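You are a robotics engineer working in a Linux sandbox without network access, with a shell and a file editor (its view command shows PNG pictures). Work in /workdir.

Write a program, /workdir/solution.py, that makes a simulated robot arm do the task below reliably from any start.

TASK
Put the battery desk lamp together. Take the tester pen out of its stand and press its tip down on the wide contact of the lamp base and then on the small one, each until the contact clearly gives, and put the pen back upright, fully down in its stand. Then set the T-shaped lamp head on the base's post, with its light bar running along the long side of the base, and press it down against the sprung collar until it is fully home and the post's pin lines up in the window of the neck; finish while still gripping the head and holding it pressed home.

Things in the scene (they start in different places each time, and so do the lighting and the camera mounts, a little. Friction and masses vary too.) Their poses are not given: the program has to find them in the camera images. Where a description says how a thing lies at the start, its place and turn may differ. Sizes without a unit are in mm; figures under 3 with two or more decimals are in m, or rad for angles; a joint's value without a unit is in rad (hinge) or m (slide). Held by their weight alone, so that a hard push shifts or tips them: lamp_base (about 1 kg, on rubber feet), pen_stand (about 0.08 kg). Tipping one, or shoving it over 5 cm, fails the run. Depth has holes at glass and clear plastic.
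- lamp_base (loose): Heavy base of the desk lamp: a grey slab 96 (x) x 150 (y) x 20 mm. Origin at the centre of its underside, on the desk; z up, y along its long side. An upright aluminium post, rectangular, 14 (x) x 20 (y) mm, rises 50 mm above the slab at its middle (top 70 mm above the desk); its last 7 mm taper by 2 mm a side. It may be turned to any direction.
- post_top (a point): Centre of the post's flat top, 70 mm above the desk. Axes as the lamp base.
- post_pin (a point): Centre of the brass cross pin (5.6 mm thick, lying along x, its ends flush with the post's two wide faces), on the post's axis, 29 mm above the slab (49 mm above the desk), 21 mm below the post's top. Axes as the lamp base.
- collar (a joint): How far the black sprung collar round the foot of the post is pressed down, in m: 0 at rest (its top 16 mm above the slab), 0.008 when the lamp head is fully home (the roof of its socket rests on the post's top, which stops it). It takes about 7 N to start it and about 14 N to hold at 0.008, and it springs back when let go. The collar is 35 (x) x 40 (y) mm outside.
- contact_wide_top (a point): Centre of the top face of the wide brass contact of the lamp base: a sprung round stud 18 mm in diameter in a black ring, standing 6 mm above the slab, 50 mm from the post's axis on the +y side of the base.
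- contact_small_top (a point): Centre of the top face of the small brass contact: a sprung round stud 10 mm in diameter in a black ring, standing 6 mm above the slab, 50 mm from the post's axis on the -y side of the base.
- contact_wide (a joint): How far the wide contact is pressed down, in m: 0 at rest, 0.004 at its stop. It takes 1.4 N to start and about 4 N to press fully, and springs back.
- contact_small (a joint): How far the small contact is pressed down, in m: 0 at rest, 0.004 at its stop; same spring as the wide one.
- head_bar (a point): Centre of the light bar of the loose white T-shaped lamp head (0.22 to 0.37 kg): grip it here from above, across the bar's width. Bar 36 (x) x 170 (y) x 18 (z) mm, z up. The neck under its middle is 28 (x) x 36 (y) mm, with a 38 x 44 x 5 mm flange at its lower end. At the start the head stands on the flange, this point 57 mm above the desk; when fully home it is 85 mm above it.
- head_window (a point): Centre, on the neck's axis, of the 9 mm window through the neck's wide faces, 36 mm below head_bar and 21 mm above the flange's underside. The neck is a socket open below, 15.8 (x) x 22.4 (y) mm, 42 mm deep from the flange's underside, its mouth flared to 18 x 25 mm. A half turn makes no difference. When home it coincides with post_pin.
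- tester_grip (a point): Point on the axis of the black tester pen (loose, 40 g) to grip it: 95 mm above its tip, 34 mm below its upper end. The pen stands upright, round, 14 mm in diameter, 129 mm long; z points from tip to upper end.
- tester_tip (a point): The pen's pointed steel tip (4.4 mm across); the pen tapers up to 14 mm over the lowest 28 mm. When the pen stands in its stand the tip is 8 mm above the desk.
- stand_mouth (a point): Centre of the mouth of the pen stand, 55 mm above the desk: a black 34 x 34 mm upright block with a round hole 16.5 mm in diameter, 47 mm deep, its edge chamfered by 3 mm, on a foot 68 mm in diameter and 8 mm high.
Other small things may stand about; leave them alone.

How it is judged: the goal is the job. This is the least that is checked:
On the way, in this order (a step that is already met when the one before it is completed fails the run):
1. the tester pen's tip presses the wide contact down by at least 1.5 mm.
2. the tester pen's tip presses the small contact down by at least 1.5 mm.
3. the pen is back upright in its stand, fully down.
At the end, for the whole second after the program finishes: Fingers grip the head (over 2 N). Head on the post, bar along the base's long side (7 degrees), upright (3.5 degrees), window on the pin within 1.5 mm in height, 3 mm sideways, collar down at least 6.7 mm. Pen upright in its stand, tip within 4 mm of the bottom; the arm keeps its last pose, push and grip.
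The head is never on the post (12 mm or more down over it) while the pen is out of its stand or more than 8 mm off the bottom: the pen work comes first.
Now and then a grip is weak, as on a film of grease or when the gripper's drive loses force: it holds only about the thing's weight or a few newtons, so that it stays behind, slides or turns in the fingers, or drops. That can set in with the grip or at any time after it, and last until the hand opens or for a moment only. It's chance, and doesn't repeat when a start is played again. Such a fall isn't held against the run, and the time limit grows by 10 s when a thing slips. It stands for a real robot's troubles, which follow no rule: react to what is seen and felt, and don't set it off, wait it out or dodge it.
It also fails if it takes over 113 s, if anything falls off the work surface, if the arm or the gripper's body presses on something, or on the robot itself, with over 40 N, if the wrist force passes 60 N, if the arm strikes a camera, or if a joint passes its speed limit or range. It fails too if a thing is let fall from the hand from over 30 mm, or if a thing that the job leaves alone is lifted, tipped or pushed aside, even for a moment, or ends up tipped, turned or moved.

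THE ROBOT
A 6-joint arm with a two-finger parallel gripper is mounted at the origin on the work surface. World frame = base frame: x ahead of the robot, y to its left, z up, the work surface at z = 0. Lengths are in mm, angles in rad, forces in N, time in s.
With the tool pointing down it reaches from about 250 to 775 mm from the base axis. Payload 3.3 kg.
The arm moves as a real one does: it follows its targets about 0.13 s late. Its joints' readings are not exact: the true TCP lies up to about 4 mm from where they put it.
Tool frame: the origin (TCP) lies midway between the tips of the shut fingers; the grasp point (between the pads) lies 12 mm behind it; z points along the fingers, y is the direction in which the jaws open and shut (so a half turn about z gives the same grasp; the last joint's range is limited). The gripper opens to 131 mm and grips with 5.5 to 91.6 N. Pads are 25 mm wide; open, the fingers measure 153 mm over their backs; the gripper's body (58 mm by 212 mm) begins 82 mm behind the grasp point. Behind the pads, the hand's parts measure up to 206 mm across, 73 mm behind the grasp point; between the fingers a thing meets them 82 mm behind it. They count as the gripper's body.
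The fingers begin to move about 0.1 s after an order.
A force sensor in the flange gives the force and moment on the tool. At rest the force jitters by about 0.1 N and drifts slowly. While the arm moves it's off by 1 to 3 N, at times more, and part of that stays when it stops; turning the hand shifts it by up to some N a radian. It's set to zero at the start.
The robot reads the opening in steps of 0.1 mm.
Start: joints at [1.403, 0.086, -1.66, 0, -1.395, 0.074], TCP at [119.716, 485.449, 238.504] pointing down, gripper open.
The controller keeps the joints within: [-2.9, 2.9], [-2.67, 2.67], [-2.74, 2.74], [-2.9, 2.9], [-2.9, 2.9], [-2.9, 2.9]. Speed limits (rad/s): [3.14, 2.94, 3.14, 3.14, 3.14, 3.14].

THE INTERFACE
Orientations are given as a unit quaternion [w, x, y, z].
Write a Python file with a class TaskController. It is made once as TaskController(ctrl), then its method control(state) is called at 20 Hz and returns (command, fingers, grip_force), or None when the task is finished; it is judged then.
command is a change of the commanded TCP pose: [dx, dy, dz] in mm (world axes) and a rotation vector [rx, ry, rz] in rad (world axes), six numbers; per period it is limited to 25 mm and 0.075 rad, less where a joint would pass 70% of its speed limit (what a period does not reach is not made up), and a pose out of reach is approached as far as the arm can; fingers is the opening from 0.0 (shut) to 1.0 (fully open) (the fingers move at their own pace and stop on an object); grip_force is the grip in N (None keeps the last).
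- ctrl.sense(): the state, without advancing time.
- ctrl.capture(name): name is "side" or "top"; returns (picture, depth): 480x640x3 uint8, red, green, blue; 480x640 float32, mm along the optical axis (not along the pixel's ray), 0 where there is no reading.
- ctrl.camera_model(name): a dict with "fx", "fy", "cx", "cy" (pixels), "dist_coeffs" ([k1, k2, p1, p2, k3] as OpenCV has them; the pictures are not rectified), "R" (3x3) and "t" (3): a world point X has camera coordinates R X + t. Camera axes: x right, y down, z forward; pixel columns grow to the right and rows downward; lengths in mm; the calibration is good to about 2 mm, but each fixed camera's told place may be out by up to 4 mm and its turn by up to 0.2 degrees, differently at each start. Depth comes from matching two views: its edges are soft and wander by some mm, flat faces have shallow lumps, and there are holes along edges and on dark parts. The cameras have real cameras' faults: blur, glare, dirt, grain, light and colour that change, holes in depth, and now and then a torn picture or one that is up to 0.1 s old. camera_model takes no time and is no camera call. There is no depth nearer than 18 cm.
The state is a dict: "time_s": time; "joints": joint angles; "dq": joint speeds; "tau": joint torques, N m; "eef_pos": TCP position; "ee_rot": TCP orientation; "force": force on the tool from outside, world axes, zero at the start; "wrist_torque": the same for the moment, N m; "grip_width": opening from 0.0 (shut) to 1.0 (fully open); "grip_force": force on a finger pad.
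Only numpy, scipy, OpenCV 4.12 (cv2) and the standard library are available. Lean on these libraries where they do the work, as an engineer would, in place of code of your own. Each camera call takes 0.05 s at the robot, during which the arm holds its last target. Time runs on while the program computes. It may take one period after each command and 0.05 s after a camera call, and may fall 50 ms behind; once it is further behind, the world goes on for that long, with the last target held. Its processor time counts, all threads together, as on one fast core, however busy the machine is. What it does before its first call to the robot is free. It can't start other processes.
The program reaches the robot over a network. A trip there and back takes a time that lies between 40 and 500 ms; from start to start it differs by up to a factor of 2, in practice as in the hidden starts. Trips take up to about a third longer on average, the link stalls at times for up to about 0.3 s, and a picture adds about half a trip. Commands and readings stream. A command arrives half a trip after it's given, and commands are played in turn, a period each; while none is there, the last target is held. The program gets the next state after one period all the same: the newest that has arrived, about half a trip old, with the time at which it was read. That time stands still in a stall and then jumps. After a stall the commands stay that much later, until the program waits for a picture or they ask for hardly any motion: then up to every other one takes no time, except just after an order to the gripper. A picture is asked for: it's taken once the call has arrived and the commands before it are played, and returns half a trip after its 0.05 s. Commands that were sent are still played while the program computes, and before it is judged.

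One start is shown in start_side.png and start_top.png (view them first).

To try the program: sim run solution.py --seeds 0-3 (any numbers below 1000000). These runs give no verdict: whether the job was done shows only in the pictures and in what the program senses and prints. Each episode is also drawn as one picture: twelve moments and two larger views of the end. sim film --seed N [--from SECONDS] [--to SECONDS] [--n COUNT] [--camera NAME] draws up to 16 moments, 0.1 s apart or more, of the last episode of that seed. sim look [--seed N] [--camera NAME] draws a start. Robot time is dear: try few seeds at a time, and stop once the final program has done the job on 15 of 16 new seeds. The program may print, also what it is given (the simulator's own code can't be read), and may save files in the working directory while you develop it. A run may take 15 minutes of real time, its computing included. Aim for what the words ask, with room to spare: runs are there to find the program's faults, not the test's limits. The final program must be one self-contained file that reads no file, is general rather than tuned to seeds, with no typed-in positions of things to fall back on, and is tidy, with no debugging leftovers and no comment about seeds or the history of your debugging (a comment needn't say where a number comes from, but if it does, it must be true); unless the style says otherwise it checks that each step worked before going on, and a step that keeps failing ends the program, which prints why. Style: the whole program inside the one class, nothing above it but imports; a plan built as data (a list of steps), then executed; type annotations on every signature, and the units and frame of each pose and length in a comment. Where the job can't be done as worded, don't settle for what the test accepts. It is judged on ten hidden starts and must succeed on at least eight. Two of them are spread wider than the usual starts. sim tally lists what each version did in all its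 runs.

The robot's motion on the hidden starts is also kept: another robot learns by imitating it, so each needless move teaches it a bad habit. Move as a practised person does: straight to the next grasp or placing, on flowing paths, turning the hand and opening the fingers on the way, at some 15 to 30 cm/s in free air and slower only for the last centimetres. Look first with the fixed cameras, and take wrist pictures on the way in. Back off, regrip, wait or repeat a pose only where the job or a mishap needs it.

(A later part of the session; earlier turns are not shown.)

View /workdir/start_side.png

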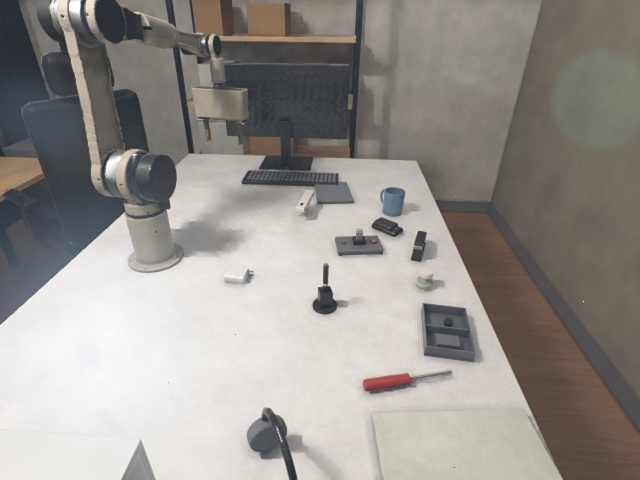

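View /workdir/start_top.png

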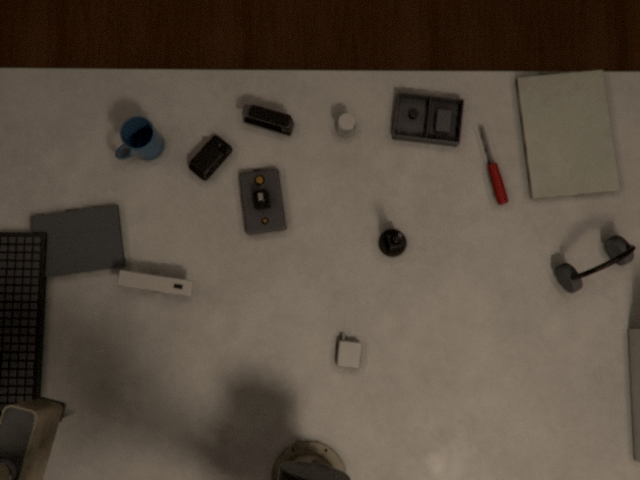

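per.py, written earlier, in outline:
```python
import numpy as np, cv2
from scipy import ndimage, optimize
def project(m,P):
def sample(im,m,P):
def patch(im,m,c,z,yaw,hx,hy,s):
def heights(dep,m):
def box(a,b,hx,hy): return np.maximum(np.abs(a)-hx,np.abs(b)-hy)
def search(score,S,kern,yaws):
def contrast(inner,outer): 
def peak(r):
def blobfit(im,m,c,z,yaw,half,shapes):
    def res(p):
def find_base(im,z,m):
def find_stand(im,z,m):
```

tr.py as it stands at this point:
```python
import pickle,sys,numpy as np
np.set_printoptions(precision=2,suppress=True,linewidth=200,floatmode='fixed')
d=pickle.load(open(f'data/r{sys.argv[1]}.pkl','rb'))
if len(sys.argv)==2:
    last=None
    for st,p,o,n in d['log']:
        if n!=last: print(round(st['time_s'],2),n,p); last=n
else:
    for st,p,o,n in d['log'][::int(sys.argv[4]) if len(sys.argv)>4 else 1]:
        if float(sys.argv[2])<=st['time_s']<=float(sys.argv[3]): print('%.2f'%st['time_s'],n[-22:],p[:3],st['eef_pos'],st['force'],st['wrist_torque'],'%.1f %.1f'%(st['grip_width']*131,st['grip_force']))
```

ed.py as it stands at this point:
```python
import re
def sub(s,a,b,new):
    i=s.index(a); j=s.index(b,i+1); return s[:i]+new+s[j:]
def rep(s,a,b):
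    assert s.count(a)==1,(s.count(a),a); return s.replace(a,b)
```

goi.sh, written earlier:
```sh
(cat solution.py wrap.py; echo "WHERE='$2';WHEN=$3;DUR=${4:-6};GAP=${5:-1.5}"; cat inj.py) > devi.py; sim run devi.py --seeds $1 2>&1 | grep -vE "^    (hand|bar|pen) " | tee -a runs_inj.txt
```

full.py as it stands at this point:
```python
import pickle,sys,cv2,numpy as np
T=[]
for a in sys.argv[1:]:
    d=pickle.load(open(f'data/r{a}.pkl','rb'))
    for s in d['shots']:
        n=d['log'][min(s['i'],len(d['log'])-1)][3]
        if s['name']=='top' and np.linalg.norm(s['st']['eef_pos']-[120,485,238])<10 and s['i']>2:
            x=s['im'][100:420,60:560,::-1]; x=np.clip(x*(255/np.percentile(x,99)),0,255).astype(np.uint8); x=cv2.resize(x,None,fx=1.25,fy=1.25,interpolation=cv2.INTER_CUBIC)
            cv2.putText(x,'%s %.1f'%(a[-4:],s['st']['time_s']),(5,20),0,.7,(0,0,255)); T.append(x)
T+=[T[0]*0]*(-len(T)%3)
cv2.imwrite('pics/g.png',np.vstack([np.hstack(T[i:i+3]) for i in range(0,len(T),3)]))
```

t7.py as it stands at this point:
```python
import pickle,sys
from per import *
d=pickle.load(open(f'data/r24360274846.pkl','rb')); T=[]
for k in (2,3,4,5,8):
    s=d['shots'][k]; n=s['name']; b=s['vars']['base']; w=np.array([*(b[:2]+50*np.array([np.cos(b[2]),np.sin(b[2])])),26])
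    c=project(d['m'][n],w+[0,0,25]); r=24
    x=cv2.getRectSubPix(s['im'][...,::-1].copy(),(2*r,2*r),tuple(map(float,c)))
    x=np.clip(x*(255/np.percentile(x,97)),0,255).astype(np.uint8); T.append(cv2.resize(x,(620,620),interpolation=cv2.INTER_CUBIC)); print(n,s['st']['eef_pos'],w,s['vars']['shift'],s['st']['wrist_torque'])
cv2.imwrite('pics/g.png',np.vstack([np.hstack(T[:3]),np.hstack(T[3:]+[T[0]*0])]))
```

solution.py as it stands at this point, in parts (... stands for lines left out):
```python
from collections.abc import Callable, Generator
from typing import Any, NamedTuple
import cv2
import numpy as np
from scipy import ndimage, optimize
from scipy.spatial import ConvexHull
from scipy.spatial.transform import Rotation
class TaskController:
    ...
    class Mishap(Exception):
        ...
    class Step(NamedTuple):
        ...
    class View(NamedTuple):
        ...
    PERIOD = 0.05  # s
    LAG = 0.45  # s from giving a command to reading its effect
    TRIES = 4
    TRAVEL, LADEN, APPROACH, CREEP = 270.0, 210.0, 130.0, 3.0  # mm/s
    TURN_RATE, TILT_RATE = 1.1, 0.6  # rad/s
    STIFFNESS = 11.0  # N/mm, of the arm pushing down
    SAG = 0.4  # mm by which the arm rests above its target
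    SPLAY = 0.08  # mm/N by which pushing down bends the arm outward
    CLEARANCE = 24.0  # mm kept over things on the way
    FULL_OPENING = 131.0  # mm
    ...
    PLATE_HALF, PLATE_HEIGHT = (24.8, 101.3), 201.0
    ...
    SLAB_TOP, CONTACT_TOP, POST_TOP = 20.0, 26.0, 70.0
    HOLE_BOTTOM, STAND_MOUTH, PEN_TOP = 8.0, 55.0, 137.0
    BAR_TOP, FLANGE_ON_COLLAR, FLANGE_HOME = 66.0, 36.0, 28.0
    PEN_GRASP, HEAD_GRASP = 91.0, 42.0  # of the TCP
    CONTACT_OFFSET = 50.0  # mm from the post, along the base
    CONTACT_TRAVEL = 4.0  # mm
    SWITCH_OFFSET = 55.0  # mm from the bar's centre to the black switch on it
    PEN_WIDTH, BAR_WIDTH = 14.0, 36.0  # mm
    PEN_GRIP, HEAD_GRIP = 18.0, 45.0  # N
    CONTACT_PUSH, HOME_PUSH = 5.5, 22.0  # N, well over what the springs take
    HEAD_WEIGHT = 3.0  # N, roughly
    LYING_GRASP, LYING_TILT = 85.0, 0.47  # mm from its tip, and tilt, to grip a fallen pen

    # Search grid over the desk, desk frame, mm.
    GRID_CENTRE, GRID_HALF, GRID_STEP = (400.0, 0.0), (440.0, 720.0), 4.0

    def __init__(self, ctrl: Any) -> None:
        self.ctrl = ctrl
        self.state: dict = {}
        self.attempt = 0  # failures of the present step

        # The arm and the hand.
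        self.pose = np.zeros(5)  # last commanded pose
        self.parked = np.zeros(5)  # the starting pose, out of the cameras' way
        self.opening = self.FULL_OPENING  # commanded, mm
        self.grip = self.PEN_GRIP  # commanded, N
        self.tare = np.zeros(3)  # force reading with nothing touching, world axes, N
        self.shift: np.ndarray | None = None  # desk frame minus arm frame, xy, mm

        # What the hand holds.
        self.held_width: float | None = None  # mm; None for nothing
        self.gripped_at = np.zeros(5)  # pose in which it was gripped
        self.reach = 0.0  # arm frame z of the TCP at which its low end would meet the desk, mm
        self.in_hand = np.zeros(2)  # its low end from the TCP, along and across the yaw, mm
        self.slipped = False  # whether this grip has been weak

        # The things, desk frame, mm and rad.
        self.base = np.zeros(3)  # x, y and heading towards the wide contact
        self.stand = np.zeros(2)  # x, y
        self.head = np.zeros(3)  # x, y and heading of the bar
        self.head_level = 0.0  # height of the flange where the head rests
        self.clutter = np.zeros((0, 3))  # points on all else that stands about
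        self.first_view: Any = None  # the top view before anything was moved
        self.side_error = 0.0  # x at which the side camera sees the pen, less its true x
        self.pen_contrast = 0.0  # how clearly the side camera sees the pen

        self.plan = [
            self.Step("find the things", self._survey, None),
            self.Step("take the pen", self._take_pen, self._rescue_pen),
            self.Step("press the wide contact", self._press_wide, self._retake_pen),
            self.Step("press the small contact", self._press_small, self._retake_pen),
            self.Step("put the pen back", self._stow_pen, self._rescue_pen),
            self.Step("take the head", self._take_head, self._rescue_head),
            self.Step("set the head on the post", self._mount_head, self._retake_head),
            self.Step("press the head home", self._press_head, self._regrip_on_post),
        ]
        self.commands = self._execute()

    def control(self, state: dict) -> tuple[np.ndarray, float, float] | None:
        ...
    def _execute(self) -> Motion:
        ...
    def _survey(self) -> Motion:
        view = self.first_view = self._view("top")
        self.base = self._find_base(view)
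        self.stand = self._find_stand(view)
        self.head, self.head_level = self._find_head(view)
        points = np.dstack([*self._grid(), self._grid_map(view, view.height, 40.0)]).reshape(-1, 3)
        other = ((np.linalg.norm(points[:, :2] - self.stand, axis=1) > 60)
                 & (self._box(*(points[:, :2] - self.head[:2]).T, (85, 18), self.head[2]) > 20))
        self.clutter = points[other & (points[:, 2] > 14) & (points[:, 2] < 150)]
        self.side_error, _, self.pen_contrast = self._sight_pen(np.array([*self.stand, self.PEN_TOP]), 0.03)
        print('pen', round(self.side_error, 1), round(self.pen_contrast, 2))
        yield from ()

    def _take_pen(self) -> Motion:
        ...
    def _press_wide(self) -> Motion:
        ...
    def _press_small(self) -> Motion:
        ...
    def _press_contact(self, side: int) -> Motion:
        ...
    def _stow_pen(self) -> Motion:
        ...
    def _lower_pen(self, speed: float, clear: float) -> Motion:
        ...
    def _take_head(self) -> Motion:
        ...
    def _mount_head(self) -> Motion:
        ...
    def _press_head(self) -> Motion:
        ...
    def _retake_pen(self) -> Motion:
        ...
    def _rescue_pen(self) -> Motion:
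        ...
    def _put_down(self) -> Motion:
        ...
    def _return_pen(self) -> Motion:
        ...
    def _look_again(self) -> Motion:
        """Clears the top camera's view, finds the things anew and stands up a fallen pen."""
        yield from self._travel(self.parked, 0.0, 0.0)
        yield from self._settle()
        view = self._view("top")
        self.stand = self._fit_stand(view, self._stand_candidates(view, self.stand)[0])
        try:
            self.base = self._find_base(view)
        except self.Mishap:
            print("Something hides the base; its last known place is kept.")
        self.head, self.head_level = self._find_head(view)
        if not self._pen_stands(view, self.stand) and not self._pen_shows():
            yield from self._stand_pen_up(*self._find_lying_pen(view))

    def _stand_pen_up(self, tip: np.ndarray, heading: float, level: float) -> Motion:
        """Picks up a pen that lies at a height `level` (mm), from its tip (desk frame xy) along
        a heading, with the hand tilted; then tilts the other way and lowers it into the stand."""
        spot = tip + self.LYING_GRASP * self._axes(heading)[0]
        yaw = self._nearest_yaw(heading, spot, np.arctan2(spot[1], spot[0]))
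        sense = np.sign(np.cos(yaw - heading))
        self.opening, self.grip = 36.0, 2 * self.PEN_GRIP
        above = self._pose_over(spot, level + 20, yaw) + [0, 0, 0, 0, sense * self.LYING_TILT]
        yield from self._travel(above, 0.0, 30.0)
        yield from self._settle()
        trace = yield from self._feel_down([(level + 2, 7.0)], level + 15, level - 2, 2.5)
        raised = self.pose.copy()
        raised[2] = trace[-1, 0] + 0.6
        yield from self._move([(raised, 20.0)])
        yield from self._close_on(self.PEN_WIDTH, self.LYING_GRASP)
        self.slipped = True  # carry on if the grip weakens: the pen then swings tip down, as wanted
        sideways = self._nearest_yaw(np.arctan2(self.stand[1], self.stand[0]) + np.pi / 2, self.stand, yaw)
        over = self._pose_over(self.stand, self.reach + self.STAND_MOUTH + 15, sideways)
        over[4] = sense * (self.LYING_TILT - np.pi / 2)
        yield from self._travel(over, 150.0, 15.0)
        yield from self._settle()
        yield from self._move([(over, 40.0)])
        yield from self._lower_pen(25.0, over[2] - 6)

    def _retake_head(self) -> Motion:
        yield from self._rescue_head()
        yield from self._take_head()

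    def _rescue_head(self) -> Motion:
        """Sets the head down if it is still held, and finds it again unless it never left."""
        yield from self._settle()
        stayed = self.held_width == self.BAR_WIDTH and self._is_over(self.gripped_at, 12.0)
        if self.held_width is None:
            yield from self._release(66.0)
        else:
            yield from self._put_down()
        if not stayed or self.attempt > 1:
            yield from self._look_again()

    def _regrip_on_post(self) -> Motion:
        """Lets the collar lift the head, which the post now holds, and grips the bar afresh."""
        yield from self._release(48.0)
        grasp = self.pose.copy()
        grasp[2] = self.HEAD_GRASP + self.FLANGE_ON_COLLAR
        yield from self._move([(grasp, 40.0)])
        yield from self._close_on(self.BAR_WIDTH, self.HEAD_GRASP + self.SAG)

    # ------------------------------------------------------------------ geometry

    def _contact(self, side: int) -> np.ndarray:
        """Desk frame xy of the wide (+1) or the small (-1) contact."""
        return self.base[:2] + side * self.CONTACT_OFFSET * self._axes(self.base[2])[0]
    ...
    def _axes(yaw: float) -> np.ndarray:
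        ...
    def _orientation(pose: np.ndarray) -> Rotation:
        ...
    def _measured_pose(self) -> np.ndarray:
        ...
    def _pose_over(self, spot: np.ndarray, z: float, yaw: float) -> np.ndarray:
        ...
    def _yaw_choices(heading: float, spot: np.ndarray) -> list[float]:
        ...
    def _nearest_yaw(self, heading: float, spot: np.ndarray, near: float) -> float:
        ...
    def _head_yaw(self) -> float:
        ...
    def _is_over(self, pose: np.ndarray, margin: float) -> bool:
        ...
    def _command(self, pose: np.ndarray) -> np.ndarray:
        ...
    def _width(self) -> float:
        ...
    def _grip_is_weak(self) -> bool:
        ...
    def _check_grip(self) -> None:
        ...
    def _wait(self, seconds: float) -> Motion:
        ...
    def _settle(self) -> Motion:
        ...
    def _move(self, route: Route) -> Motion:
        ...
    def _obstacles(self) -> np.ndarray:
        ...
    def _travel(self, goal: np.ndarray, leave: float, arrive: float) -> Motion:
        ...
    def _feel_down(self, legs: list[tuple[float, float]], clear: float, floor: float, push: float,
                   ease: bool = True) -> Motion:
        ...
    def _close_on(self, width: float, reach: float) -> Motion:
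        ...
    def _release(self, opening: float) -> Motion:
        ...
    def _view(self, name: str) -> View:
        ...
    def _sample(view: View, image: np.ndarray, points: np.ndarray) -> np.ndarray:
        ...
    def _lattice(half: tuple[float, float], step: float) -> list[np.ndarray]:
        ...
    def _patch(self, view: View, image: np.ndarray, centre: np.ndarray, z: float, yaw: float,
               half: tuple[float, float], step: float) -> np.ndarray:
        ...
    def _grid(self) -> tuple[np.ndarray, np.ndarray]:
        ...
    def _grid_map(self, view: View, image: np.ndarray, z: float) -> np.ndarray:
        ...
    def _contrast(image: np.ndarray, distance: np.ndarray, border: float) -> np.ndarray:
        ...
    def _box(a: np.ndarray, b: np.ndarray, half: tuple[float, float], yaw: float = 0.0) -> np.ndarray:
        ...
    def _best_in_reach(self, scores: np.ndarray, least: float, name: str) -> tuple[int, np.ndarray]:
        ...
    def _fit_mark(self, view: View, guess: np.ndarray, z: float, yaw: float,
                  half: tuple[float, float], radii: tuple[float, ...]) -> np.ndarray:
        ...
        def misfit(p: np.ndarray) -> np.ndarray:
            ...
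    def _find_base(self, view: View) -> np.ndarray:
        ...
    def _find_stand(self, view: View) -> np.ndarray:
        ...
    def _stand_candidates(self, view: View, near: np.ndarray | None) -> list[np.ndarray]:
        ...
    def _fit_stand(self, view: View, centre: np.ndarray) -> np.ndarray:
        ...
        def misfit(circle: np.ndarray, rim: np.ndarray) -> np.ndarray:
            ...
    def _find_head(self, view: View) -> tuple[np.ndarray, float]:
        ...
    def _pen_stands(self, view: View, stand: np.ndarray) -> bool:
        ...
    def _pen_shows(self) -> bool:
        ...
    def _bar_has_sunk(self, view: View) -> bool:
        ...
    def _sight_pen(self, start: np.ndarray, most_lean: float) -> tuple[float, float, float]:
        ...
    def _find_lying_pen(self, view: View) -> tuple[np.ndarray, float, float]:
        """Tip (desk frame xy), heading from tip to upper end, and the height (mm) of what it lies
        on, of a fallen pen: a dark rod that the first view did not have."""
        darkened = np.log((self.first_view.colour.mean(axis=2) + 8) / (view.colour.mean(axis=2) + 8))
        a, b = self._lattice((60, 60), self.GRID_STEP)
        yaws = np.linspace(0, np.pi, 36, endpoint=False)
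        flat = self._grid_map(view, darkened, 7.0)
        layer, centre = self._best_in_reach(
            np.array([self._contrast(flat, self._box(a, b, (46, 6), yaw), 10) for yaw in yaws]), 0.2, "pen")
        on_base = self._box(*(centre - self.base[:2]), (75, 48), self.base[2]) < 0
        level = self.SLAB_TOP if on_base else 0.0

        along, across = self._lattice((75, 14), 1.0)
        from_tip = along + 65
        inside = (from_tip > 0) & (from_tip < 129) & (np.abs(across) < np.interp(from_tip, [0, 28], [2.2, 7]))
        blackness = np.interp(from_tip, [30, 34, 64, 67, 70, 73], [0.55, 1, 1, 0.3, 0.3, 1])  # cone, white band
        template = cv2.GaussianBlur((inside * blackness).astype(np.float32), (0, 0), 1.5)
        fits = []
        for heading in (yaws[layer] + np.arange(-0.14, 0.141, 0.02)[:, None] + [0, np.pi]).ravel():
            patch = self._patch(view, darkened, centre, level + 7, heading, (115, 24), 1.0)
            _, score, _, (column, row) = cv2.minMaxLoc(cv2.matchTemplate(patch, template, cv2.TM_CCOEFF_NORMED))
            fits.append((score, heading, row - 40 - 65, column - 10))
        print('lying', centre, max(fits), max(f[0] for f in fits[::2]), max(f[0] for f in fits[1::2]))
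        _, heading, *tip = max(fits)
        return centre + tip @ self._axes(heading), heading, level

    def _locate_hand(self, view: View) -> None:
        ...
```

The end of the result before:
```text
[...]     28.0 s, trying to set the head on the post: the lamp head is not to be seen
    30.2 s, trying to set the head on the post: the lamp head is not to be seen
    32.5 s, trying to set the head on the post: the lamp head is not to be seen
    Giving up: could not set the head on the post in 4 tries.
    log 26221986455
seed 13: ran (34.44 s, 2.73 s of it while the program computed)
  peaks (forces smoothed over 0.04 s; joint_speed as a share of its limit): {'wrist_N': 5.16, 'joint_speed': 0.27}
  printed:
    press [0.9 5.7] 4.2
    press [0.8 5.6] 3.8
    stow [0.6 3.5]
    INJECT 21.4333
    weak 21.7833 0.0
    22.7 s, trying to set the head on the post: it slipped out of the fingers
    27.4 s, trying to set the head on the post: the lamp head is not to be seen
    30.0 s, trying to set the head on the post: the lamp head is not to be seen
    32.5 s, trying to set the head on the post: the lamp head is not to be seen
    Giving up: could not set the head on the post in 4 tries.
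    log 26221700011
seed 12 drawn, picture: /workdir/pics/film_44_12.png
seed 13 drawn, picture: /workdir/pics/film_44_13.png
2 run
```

```bash
cd /workdir; cat > t13.py <<'E'
import pickle,sys,cv2,numpy as np
from per import *
T=[]
for a in sys.argv[1:]:
    d=pickle.load(open(f'data/r{a}.pkl','rb')); s=[s for s in d['shots'] if s['name']=='top'][-1]; m=d['m']['top']; v=s['vars']
    c=(v['head'][:2]+v['base'][:2])/2
    x=patch(s['im'][...,::-1].copy(),m,c,30,np.pi,150,235,1.); x=np.clip(x*(255/np.percentile(x,99)),0,255).astype(np.uint8)
    h=patch(heights(s['dep'],m),m,c,30,np.pi,150,235,1.)
    T+=[x,cv2.applyColorMap(np.clip((h+10)*255/110,0,255).astype(np.uint8),cv2.COLORMAP_TURBO)]
T+=[T[0]*0]*(-len(T)%4)
cv2.imwrite('pics/g.png',np.vstack([np.hstack(T[i:i+4]) for i in range(0,len(T),4)]))
E
python3 t13.py 26099644827 26098897278 26098682416 26221986455 26221700011; python3 tr.py 25922582635 | grep -c .;  python3 tr.py 26098682416 9 14.5 3
```

View /workdir/pics/g.png

```text
38
9.10 ss_contact>travel>move [ 646.04 -118.98  120.77] [ 589.63 -138.48  146.80] [-2.29  0.13 -0.91] [-0.02 -0.01  0.02] 13.4 18.0
9.24 ss_contact>travel>move [ 646.04 -118.98  114.80] [ 623.28 -126.95  142.32] [-1.28  1.28  0.48] [ 0.02 -0.09  0.04] 13.6 13.4
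9.39 rescue_pen>settle>wait [ 646.04 -118.98  113.74] [ 642.77 -119.64  132.32] [-0.48  2.95 -0.95] [ 0.04 -0.14  0.03] 13.4 18.0
9.54 rescue_pen>settle>wait [ 646.04 -118.98  113.74] [ 645.65 -118.48  122.31] [-1.95  1.78 -1.11] [-0.03 -0.02  0.03] 13.4 18.0
9.69 rescue_pen>settle>wait [ 646.04 -118.98  113.74] [ 647.01 -118.65  118.25] [-2.20  1.94 -0.13] [-0.02 -0.01  0.04] 13.4 18.0
9.84 rescue_pen>settle>wait [ 646.04 -118.98  113.74] [ 646.41 -118.60  115.85] [-2.21  2.00 -0.18] [-0.03  0.00  0.03] 13.4 18.0
10.00 return_pen>travel>move [ 646.04 -118.98  113.83] [ 646.33 -118.56  114.96] [-2.26  2.28 -0.05] [-0.01 -0.00  0.04] 13.4 18.0
10.15 return_pen>travel>move [ 646.04 -118.98  114.73] [ 646.22 -118.55  114.51] [-2.21  2.31  0.25] [-0.00 -0.00  0.02] 13.4 18.0
10.30 return_pen>travel>move [ 646.04 -118.98  118.97] [ 646.15 -118.52  114.30] [-1.88  1.97  0.39] [-0.01 -0.02  0.03] 13.4 18.0
10.44 return_pen>travel>move [ 641.21 -120.64  131.43] [ 646.16 -118.54  114.29] [-1.72  2.05  0.46] [-0.02 -0.02  0.04] 13.4 18.0
10.60 return_pen>travel>move [ 615.94 -129.35  141.82] [ 646.16 -118.54  114.29] [-1.93  2.03  0.32] [-0.01 -0.02  0.02] 13.4 18.0
10.75 return_pen>travel>move [ 578.64 -142.20  148.10] [ 642.97 -118.14  117.05] [-1.77  1.91 -1.50] [-0.01 -0.03  0.02] 13.4 18.0
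10.90 return_pen>travel>move [ 540.79 -155.24  154.19] [ 637.39 -120.70  134.12] [-0.19  3.86 -0.33] [ 0.04 -0.18  0.03] 13.4 18.0
11.05 return_pen>travel>move [ 502.93 -168.28  160.27] [ 606.34 -130.61  144.75] [-1.88  2.01  0.85] [ 0.01 -0.01  0.02] 13.4 18.0
11.20 return_pen>travel>move [ 465.08 -181.33  166.35] [ 568.87 -143.52  151.50] [-2.05  1.97 -0.44] [-0.01 -0.01  0.02] 13.4 18.0
11.35 return_pen>travel>move [ 427.22 -194.37  172.43] [ 531.15 -156.78  157.93] [-1.83  2.20  0.31] [-0.01 -0.02  0.02] 13.4 18.0
11.49 return_pen>travel>move [ 390.12 -207.15  178.22] [ 495.40 -169.25  163.70] [-2.65  2.20 -0.49] [-0.00 -0.01  0.02] 13.4 18.0
11.65 return_pen>travel>move [ 365.83 -215.52  179.86] [ 456.49 -183.49  170.14] [-1.73  1.38 -0.24] [0.00 0.00 0.04] 13.4 18.0
11.80 return_pen>travel>move [ 361.47 -217.03  178.21] [ 419.99 -197.19  176.28] [-0.79  1.19  0.28] [-0.01  0.01  0.03] 13.4 18.0
11.95 t_down>return_pen>wait [ 361.47 -217.03  178.00] [ 385.94 -208.99  181.29] [-3.40  2.40  0.35] [-0.03  0.11  0.03] 13.4 18.0
12.09 t_down>return_pen>wait [ 361.47 -217.03  178.00] [ 368.13 -215.04  181.79] [-2.72  1.83  0.65] [-0.04  0.10  0.03] 13.4 18.0
12.65 t_down>return_pen>move [ 361.23 -217.03  178.00] [ 361.34 -216.46  178.22] [-1.97  2.30 -0.27] [-0.02 -0.01  0.01] 13.4 18.0
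12.80 t_down>return_pen>move [ 360.04 -217.03  178.00] [ 361.20 -216.52  178.12] [-1.68  1.70 -0.57] [-0.01  0.00  0.04] 13.4 18.0
12.94 t_down>return_pen>move [ 359.47 -217.03  178.00] [ 361.15 -216.53  178.09] [-1.95  2.07 -0.45] [-0.02 -0.01  0.04] 13.4 18.0
13.10 en>lower_pen>feel_down [ 359.47 -217.03  172.75] [ 360.26 -217.32  178.20] [-1.70  1.73  0.32] [-0.02 -0.04  0.03] 13.4 18.0
13.25 en>lower_pen>feel_down [ 359.47 -217.03  167.50] [ 358.47 -217.90  178.45] [-2.49  2.14  0.20] [-0.03 -0.02  0.04] 13.4 18.0
13.39 en>lower_pen>feel_down [ 359.47 -217.03  162.25] [ 358.95 -217.46  177.00] [-1.70  2.36 -0.09] [ 0.00 -0.04  0.02] 13.4 18.0
13.55 en>lower_pen>feel_down [ 359.47 -217.03  157.28] [ 360.41 -217.60  173.56] [-2.00  1.54  0.76] [-0.04 -0.07  0.02] 13.4 18.0
13.69 en>lower_pen>feel_down [ 359.47 -217.03  152.03] [ 359.82 -217.03  167.36] [-2.14  1.82  0.09] [-0.00 -0.05  0.02] 13.4 18.0
13.85 en>lower_pen>feel_down [ 359.47 -217.03  146.78] [ 359.54 -216.78  161.24] [-1.62  2.28 -0.18] [-0.02 -0.04  0.02] 13.4 18.0
14.00 en>lower_pen>feel_down [ 359.47 -217.03  141.53] [ 359.63 -216.78  156.07] [-1.54  2.17  0.27] [-0.02 -0.03  0.05] 13.4 18.0
14.14 en>lower_pen>feel_down [ 359.47 -217.03  136.28] [ 359.50 -216.87  151.02] [-2.16  2.11 -0.17] [-0.00 -0.04  0.02] 13.4 18.0
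14.29 en>lower_pen>feel_down [ 359.47 -217.03  131.03] [ 359.52 -216.87  145.95] [-2.01  2.34  0.28] [-0.02 -0.05  0.01] 13.4 18.0
14.44 en>lower_pen>feel_down [ 359.47 -217.03  125.78] [ 359.55 -216.85  140.77] [-2.10  2.18 -0.04] [-0.01 -0.04  0.03] 13.4 18.0
```

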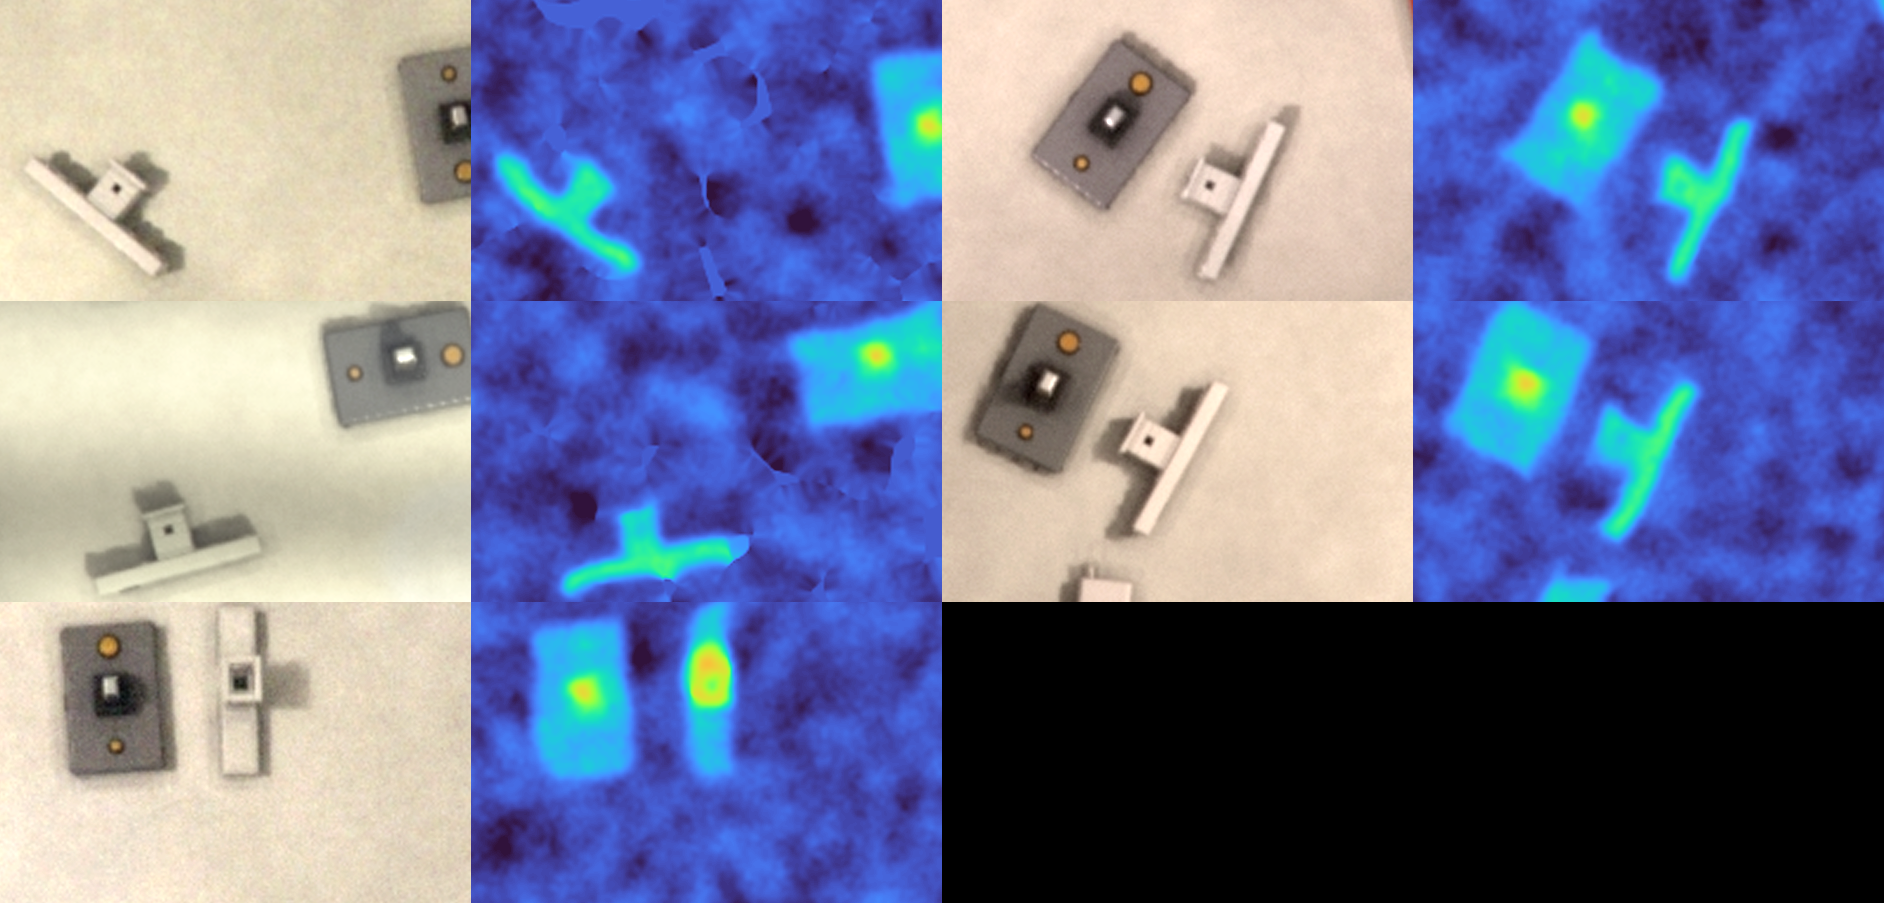

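```bash
cd /workdir; cat > p5.py <<'E'
from ed import *
s=open('solution.py').read()
s=rep(s,"""    LYING_GRASP, LYING_TILT = 85.0, 0.47  # mm from its tip, and tilt, to grip a fallen pen
""","""    LYING_PEN_GRASP = 85.0  # mm from its tip at which a fallen pen is gripped
    WINDOW_HEIGHT = 21.0  # mm from the flange's underside; a fallen head is gripped there
    LYING_TILT = 0.42  # rad by which the hand leans over a fallen thing's upper end
""")
s=rep(s,"""        self.head_level = 0.0  #""","""        self.head_home = np.zeros(2)  # x, y where the head first stood
        self.head_level = 0.0  #""")
s=rep(s,"""        points = np.dstack([*self._grid(), self""","""        self.head_home = self.head[:2]
        points = np.dstack([*self._grid(), self""")
s=sub(s,"        self.head, self.head_level = self._find_head(view)\n        if not self._pen","    def _retake_head",'''        if not self._pen_stands(view, self.stand) and not self._pen_shows():
            yield from self._stand_pen_up(*self._find_lying_pen(view))
        try:
            self.head, self.head_level = self._find_head(view)
        except self.Mishap:
            yield from self._stand_head_up(*self._find_lying_head(view))

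    def _reach_over(self, spot: np.ndarray, z: float, heading: float) -> Motion:
        """Brings the TCP to height z over a desk frame xy, the hand leaning towards a heading."""
        yaw = self._nearest_yaw(heading, spot, np.arctan2(spot[1], spot[0]))
        lean = np.sign(np.cos(yaw - heading)) * self.LYING_TILT
        yield from self._travel(self._pose_over(spot, z, yaw) + [0, 0, 0, 0, lean], 0.0, 30.0)
        yield from self._settle()

    def _turn_upright(self, spot: np.ndarray, height: float) -> Motion:
        """Turns a thing picked up lying by a quarter turn while carrying its low end to a height
        (mm) over a desk frame xy. The hand ends up leaning sideways, away from the base."""
        sense, bearing = np.sign(self.pose[4]), np.arctan2(spot[1], spot[0])
        away = np.sign(self._axes(bearing)[1] @ (spot - self.base[:2]))
        over = self._pose_over(spot, self.reach + height, bearing - sense * away * np.pi / 2)
        over[4] = self.pose[4] - sense * np.pi / 2
        yield from self._travel(over, 150.0, max(15.0, 100.0 - height))
        yield from self._settle()
        yield from self._move([(over, 40.0)])

    def _stand_pen_up(self, tip: np.ndarray, heading: float, level: float) -> Motion:
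        """Puts a pen back that lies at a height `level` (mm) from its tip (desk frame xy) along a
        heading. The fingers feel for the desk, as the pen is thin."""
        self.opening, self.grip = 36.0, 2 * self.PEN_GRIP
        yield from self._reach_over(tip + self.LYING_PEN_GRASP * self._axes(heading)[0], level + 20, heading)
        trace = yield from self._feel_down([(level + 2, 7.0)], level + 15, level - 2, 2.5)
        yield from self._move([(self.pose + [0, 0, trace[-1, 0] + 0.6 - self.pose[2], 0, 0], 20.0)])
        yield from self._close_on(self.PEN_WIDTH, self.LYING_PEN_GRASP)
        self.slipped = True  # carry on if the grip weakens: the pen then swings tip down, as wanted
        yield from self._turn_upright(self.stand, self.STAND_MOUTH + 15)
        yield from self._lower_pen(25.0, self.pose[2] - 6)

    def _stand_head_up(self, window: np.ndarray, heading: float) -> Motion:
        """Takes a head that lies on its side by the neck, at the window (desk frame xy; the
        heading points to the bar), and stands it where it first stood."""
        self.opening, self.grip = 58.0, 1.5 * self.HEAD_GRIP
        yield from self._reach_over(window - 2 * self._axes(heading)[0], 42.0, heading)
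        trace = yield from self._feel_down([(13.0, 12.0)], 39.0, 14.5, 5.0)
        if trace[-1, 0] > 20:
            raise self.Mishap("the fingers do not get round the neck")
        yield from self._close_on(self.BAR_WIDTH, self.WINDOW_HEIGHT - 2)
        yield from self._turn_upright(self.head_home, 12.0)
        yield from self._feel_down([(self.reach - 2, 8.0)], self.reach + 7, self.reach - 7, 4.0)
        yield from self._release(58.0)
        yield from self._wait(0.2)
        back = self._orientation(self.pose).apply([0, 0, -70.0])
        yield from self._move([(self.pose + [*back, 0, 0], 70.0)])
        self.head, self.head_level = np.array([*self.head_home, self.pose[3] + np.pi / 2]), 0.0

''')
s=rep(s,'''and stands up a fallen pen."""''','''and stands up what has fallen."""''')
s+='''    def _find_lying_head(self, view: View) -> tuple[np.ndarray, float]:
        """Window (desk frame xy) and heading from it to the bar, of a head that lies on its side."""
        neck_top = 33.0  # mm above the desk
        height = self._grid_map(view, view.height, neck_top)
        a, b = self._lattice((108, 108), self.GRID_STEP)
        headings = np.linspace(0, 2 * np.pi, 72, endpoint=False)
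        scores = []
        for heading in headings:
            x, y = 36 * self._axes(heading)[0]  # the bar's centre from the window, mm
            tee = np.minimum(self._box(a, b, (23, 18), heading), self._box(a - x, b - y, (9, 85), heading))
            scores.append(self._contrast((height > 20) & (height < 50), tee, 12))
        layer, centre = self._best_in_reach(np.array(scores), 0.5, "lamp head, standing or on its side,")
        a, b = self._lattice((18, 18), 1.0)
        grey = self._patch(view, view.colour.mean(axis=2), centre, neck_top, 0.0, (18, 18), 1.0)
        best = np.where(np.hypot(a, b) < 12, self._contrast(-grey, np.hypot(a, b) - 4, 5), -np.inf).argmax()
        return centre + [a.flat[best], b.flat[best]], headings[layer]
'''
s=s.replace("        return centre + tip @ self._axes(heading), heading, level\n\n","        return centre + tip @ self._axes(heading), heading, level\n\n@@")
i=s.index("    def _find_lying_head"); f=s[i:]; s=s[:i].replace("@@",f+"\n")
open('solution.py','w').write(s)
E
python3 p5.py; cat > t14.py <<'E'
import pickle,glob,numpy as np,sys
from solution import TaskController as T
class C:
    def __init__(s,m): s.m=m
    def capture(s,n): return s.cur
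    def sense(s): return {}
    def camera_model(s,n): return s.m[n]
for a in "26099644827 26098897278 26098682416 26221986455 26221700011".split():
    d=pickle.load(open(f'data/r{a}.pkl','rb')); c=C(d['m']); t=T(c)
    for s in [s for s in d['shots'] if s['name']=='top'][-2:]:
        c.cur=(s['im'],s['dep'])
        try: print(a,t._find_lying_head(t._view('top')))
        except T.Mishap as e: print(e)
E
python3 t14.py;  bash goi.sh 9-11 mount_head 22 6 0.6
```

```text
26099644827 (array([458., 255.]), np.float64(2.443460952792061))
26099644827 (array([458., 255.]), np.float64(2.5307274153917776))
26098897278 (array([ 514., -212.]), np.float64(4.276056667386107))
26098897278 (array([ 514., -212.]), np.float64(4.276056667386107))
26098682416 (array([466., 166.]), np.float64(3.316125578789226))
26098682416 (array([466., 166.]), np.float64(3.316125578789226))
26221986455 (array([ 456., -133.]), np.float64(4.276056667386107))
26221986455 (array([ 456., -133.]), np.float64(4.276056667386107))
the lamp head, standing or on its side, is not to be seen
the lamp head, standing or on its side, is not to be seen
seed 9: ran (39.8 s, 1.02 s of it while the program computed)
  peaks (forces smoothed over 0.04 s; joint_speed as a share of its limit): {'wrist_N': 31.84, 'joint_speed': 0.31}
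  printed:
    press [0.8 5.8] 3.7
    press [0.8 6.5] 4.2
    stow [0.6 3.3]
    INJECT 22.6583
    weak 22.9083 1.832156963646412
    23.4 s, trying to set the head on the post: it slipped out of the fingers
    mount 3.0 [0.6 7.2]
    seat [ 0.5 23.7] [-5.9  3.8 33.3]
    The lamp is assembled.
    log 26384978905
seed 10: ran (61.48 s, 2.58 s of it while the program computed)
  peaks (forces smoothed over 0.04 s; joint_speed as a share of its limit): {'wrist_N': 30.06, 'joint_speed': 0.42}
  printed:
    press [1.  5.7] 4.0
    press [0.9 6.8] 3.9
    stow [0.6 3.1]
    INJECT 22.375
    weak 22.6667 2.111881859600544
    23.6 s, trying to set the head on the post: it slipped out of the fingers
    mount 3.0 [0.6 6.7]
    seat [ 0.5 23. ] [-6.   1.9 32.4]
    The lamp is assembled.
    log 26385369141
seed 11: ran (61.72 s, 2.89 s of it while the program computed)
  peaks (forces smoothed over 0.04 s; joint_speed as a share of its limit): {'wrist_N': 29.81, 'joint_speed': 0.46}
  printed:
    press [1.  6.2] 4.0
    press [1.  6.7] 4.2
    stow [0.7 2.5]
    INJECT 23.875
    weak 24.225 0.027199604955967516
    24.7 s, trying to set the head on the post: it slipped out of the fingers
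    mount 3.0 [0.8 8.2]
    seat [ 0.3 22.2] [-4.9 -2.5 31.5]
    The lamp is assembled.
    log 26384967690
seed 9 drawn, picture: /workdir/pics/film_47_9.png
seed 10 drawn, picture: /workdir/pics/film_47_10.png
seed 11 drawn, picture: /workdir/pics/film_47_11.png
3 run
```

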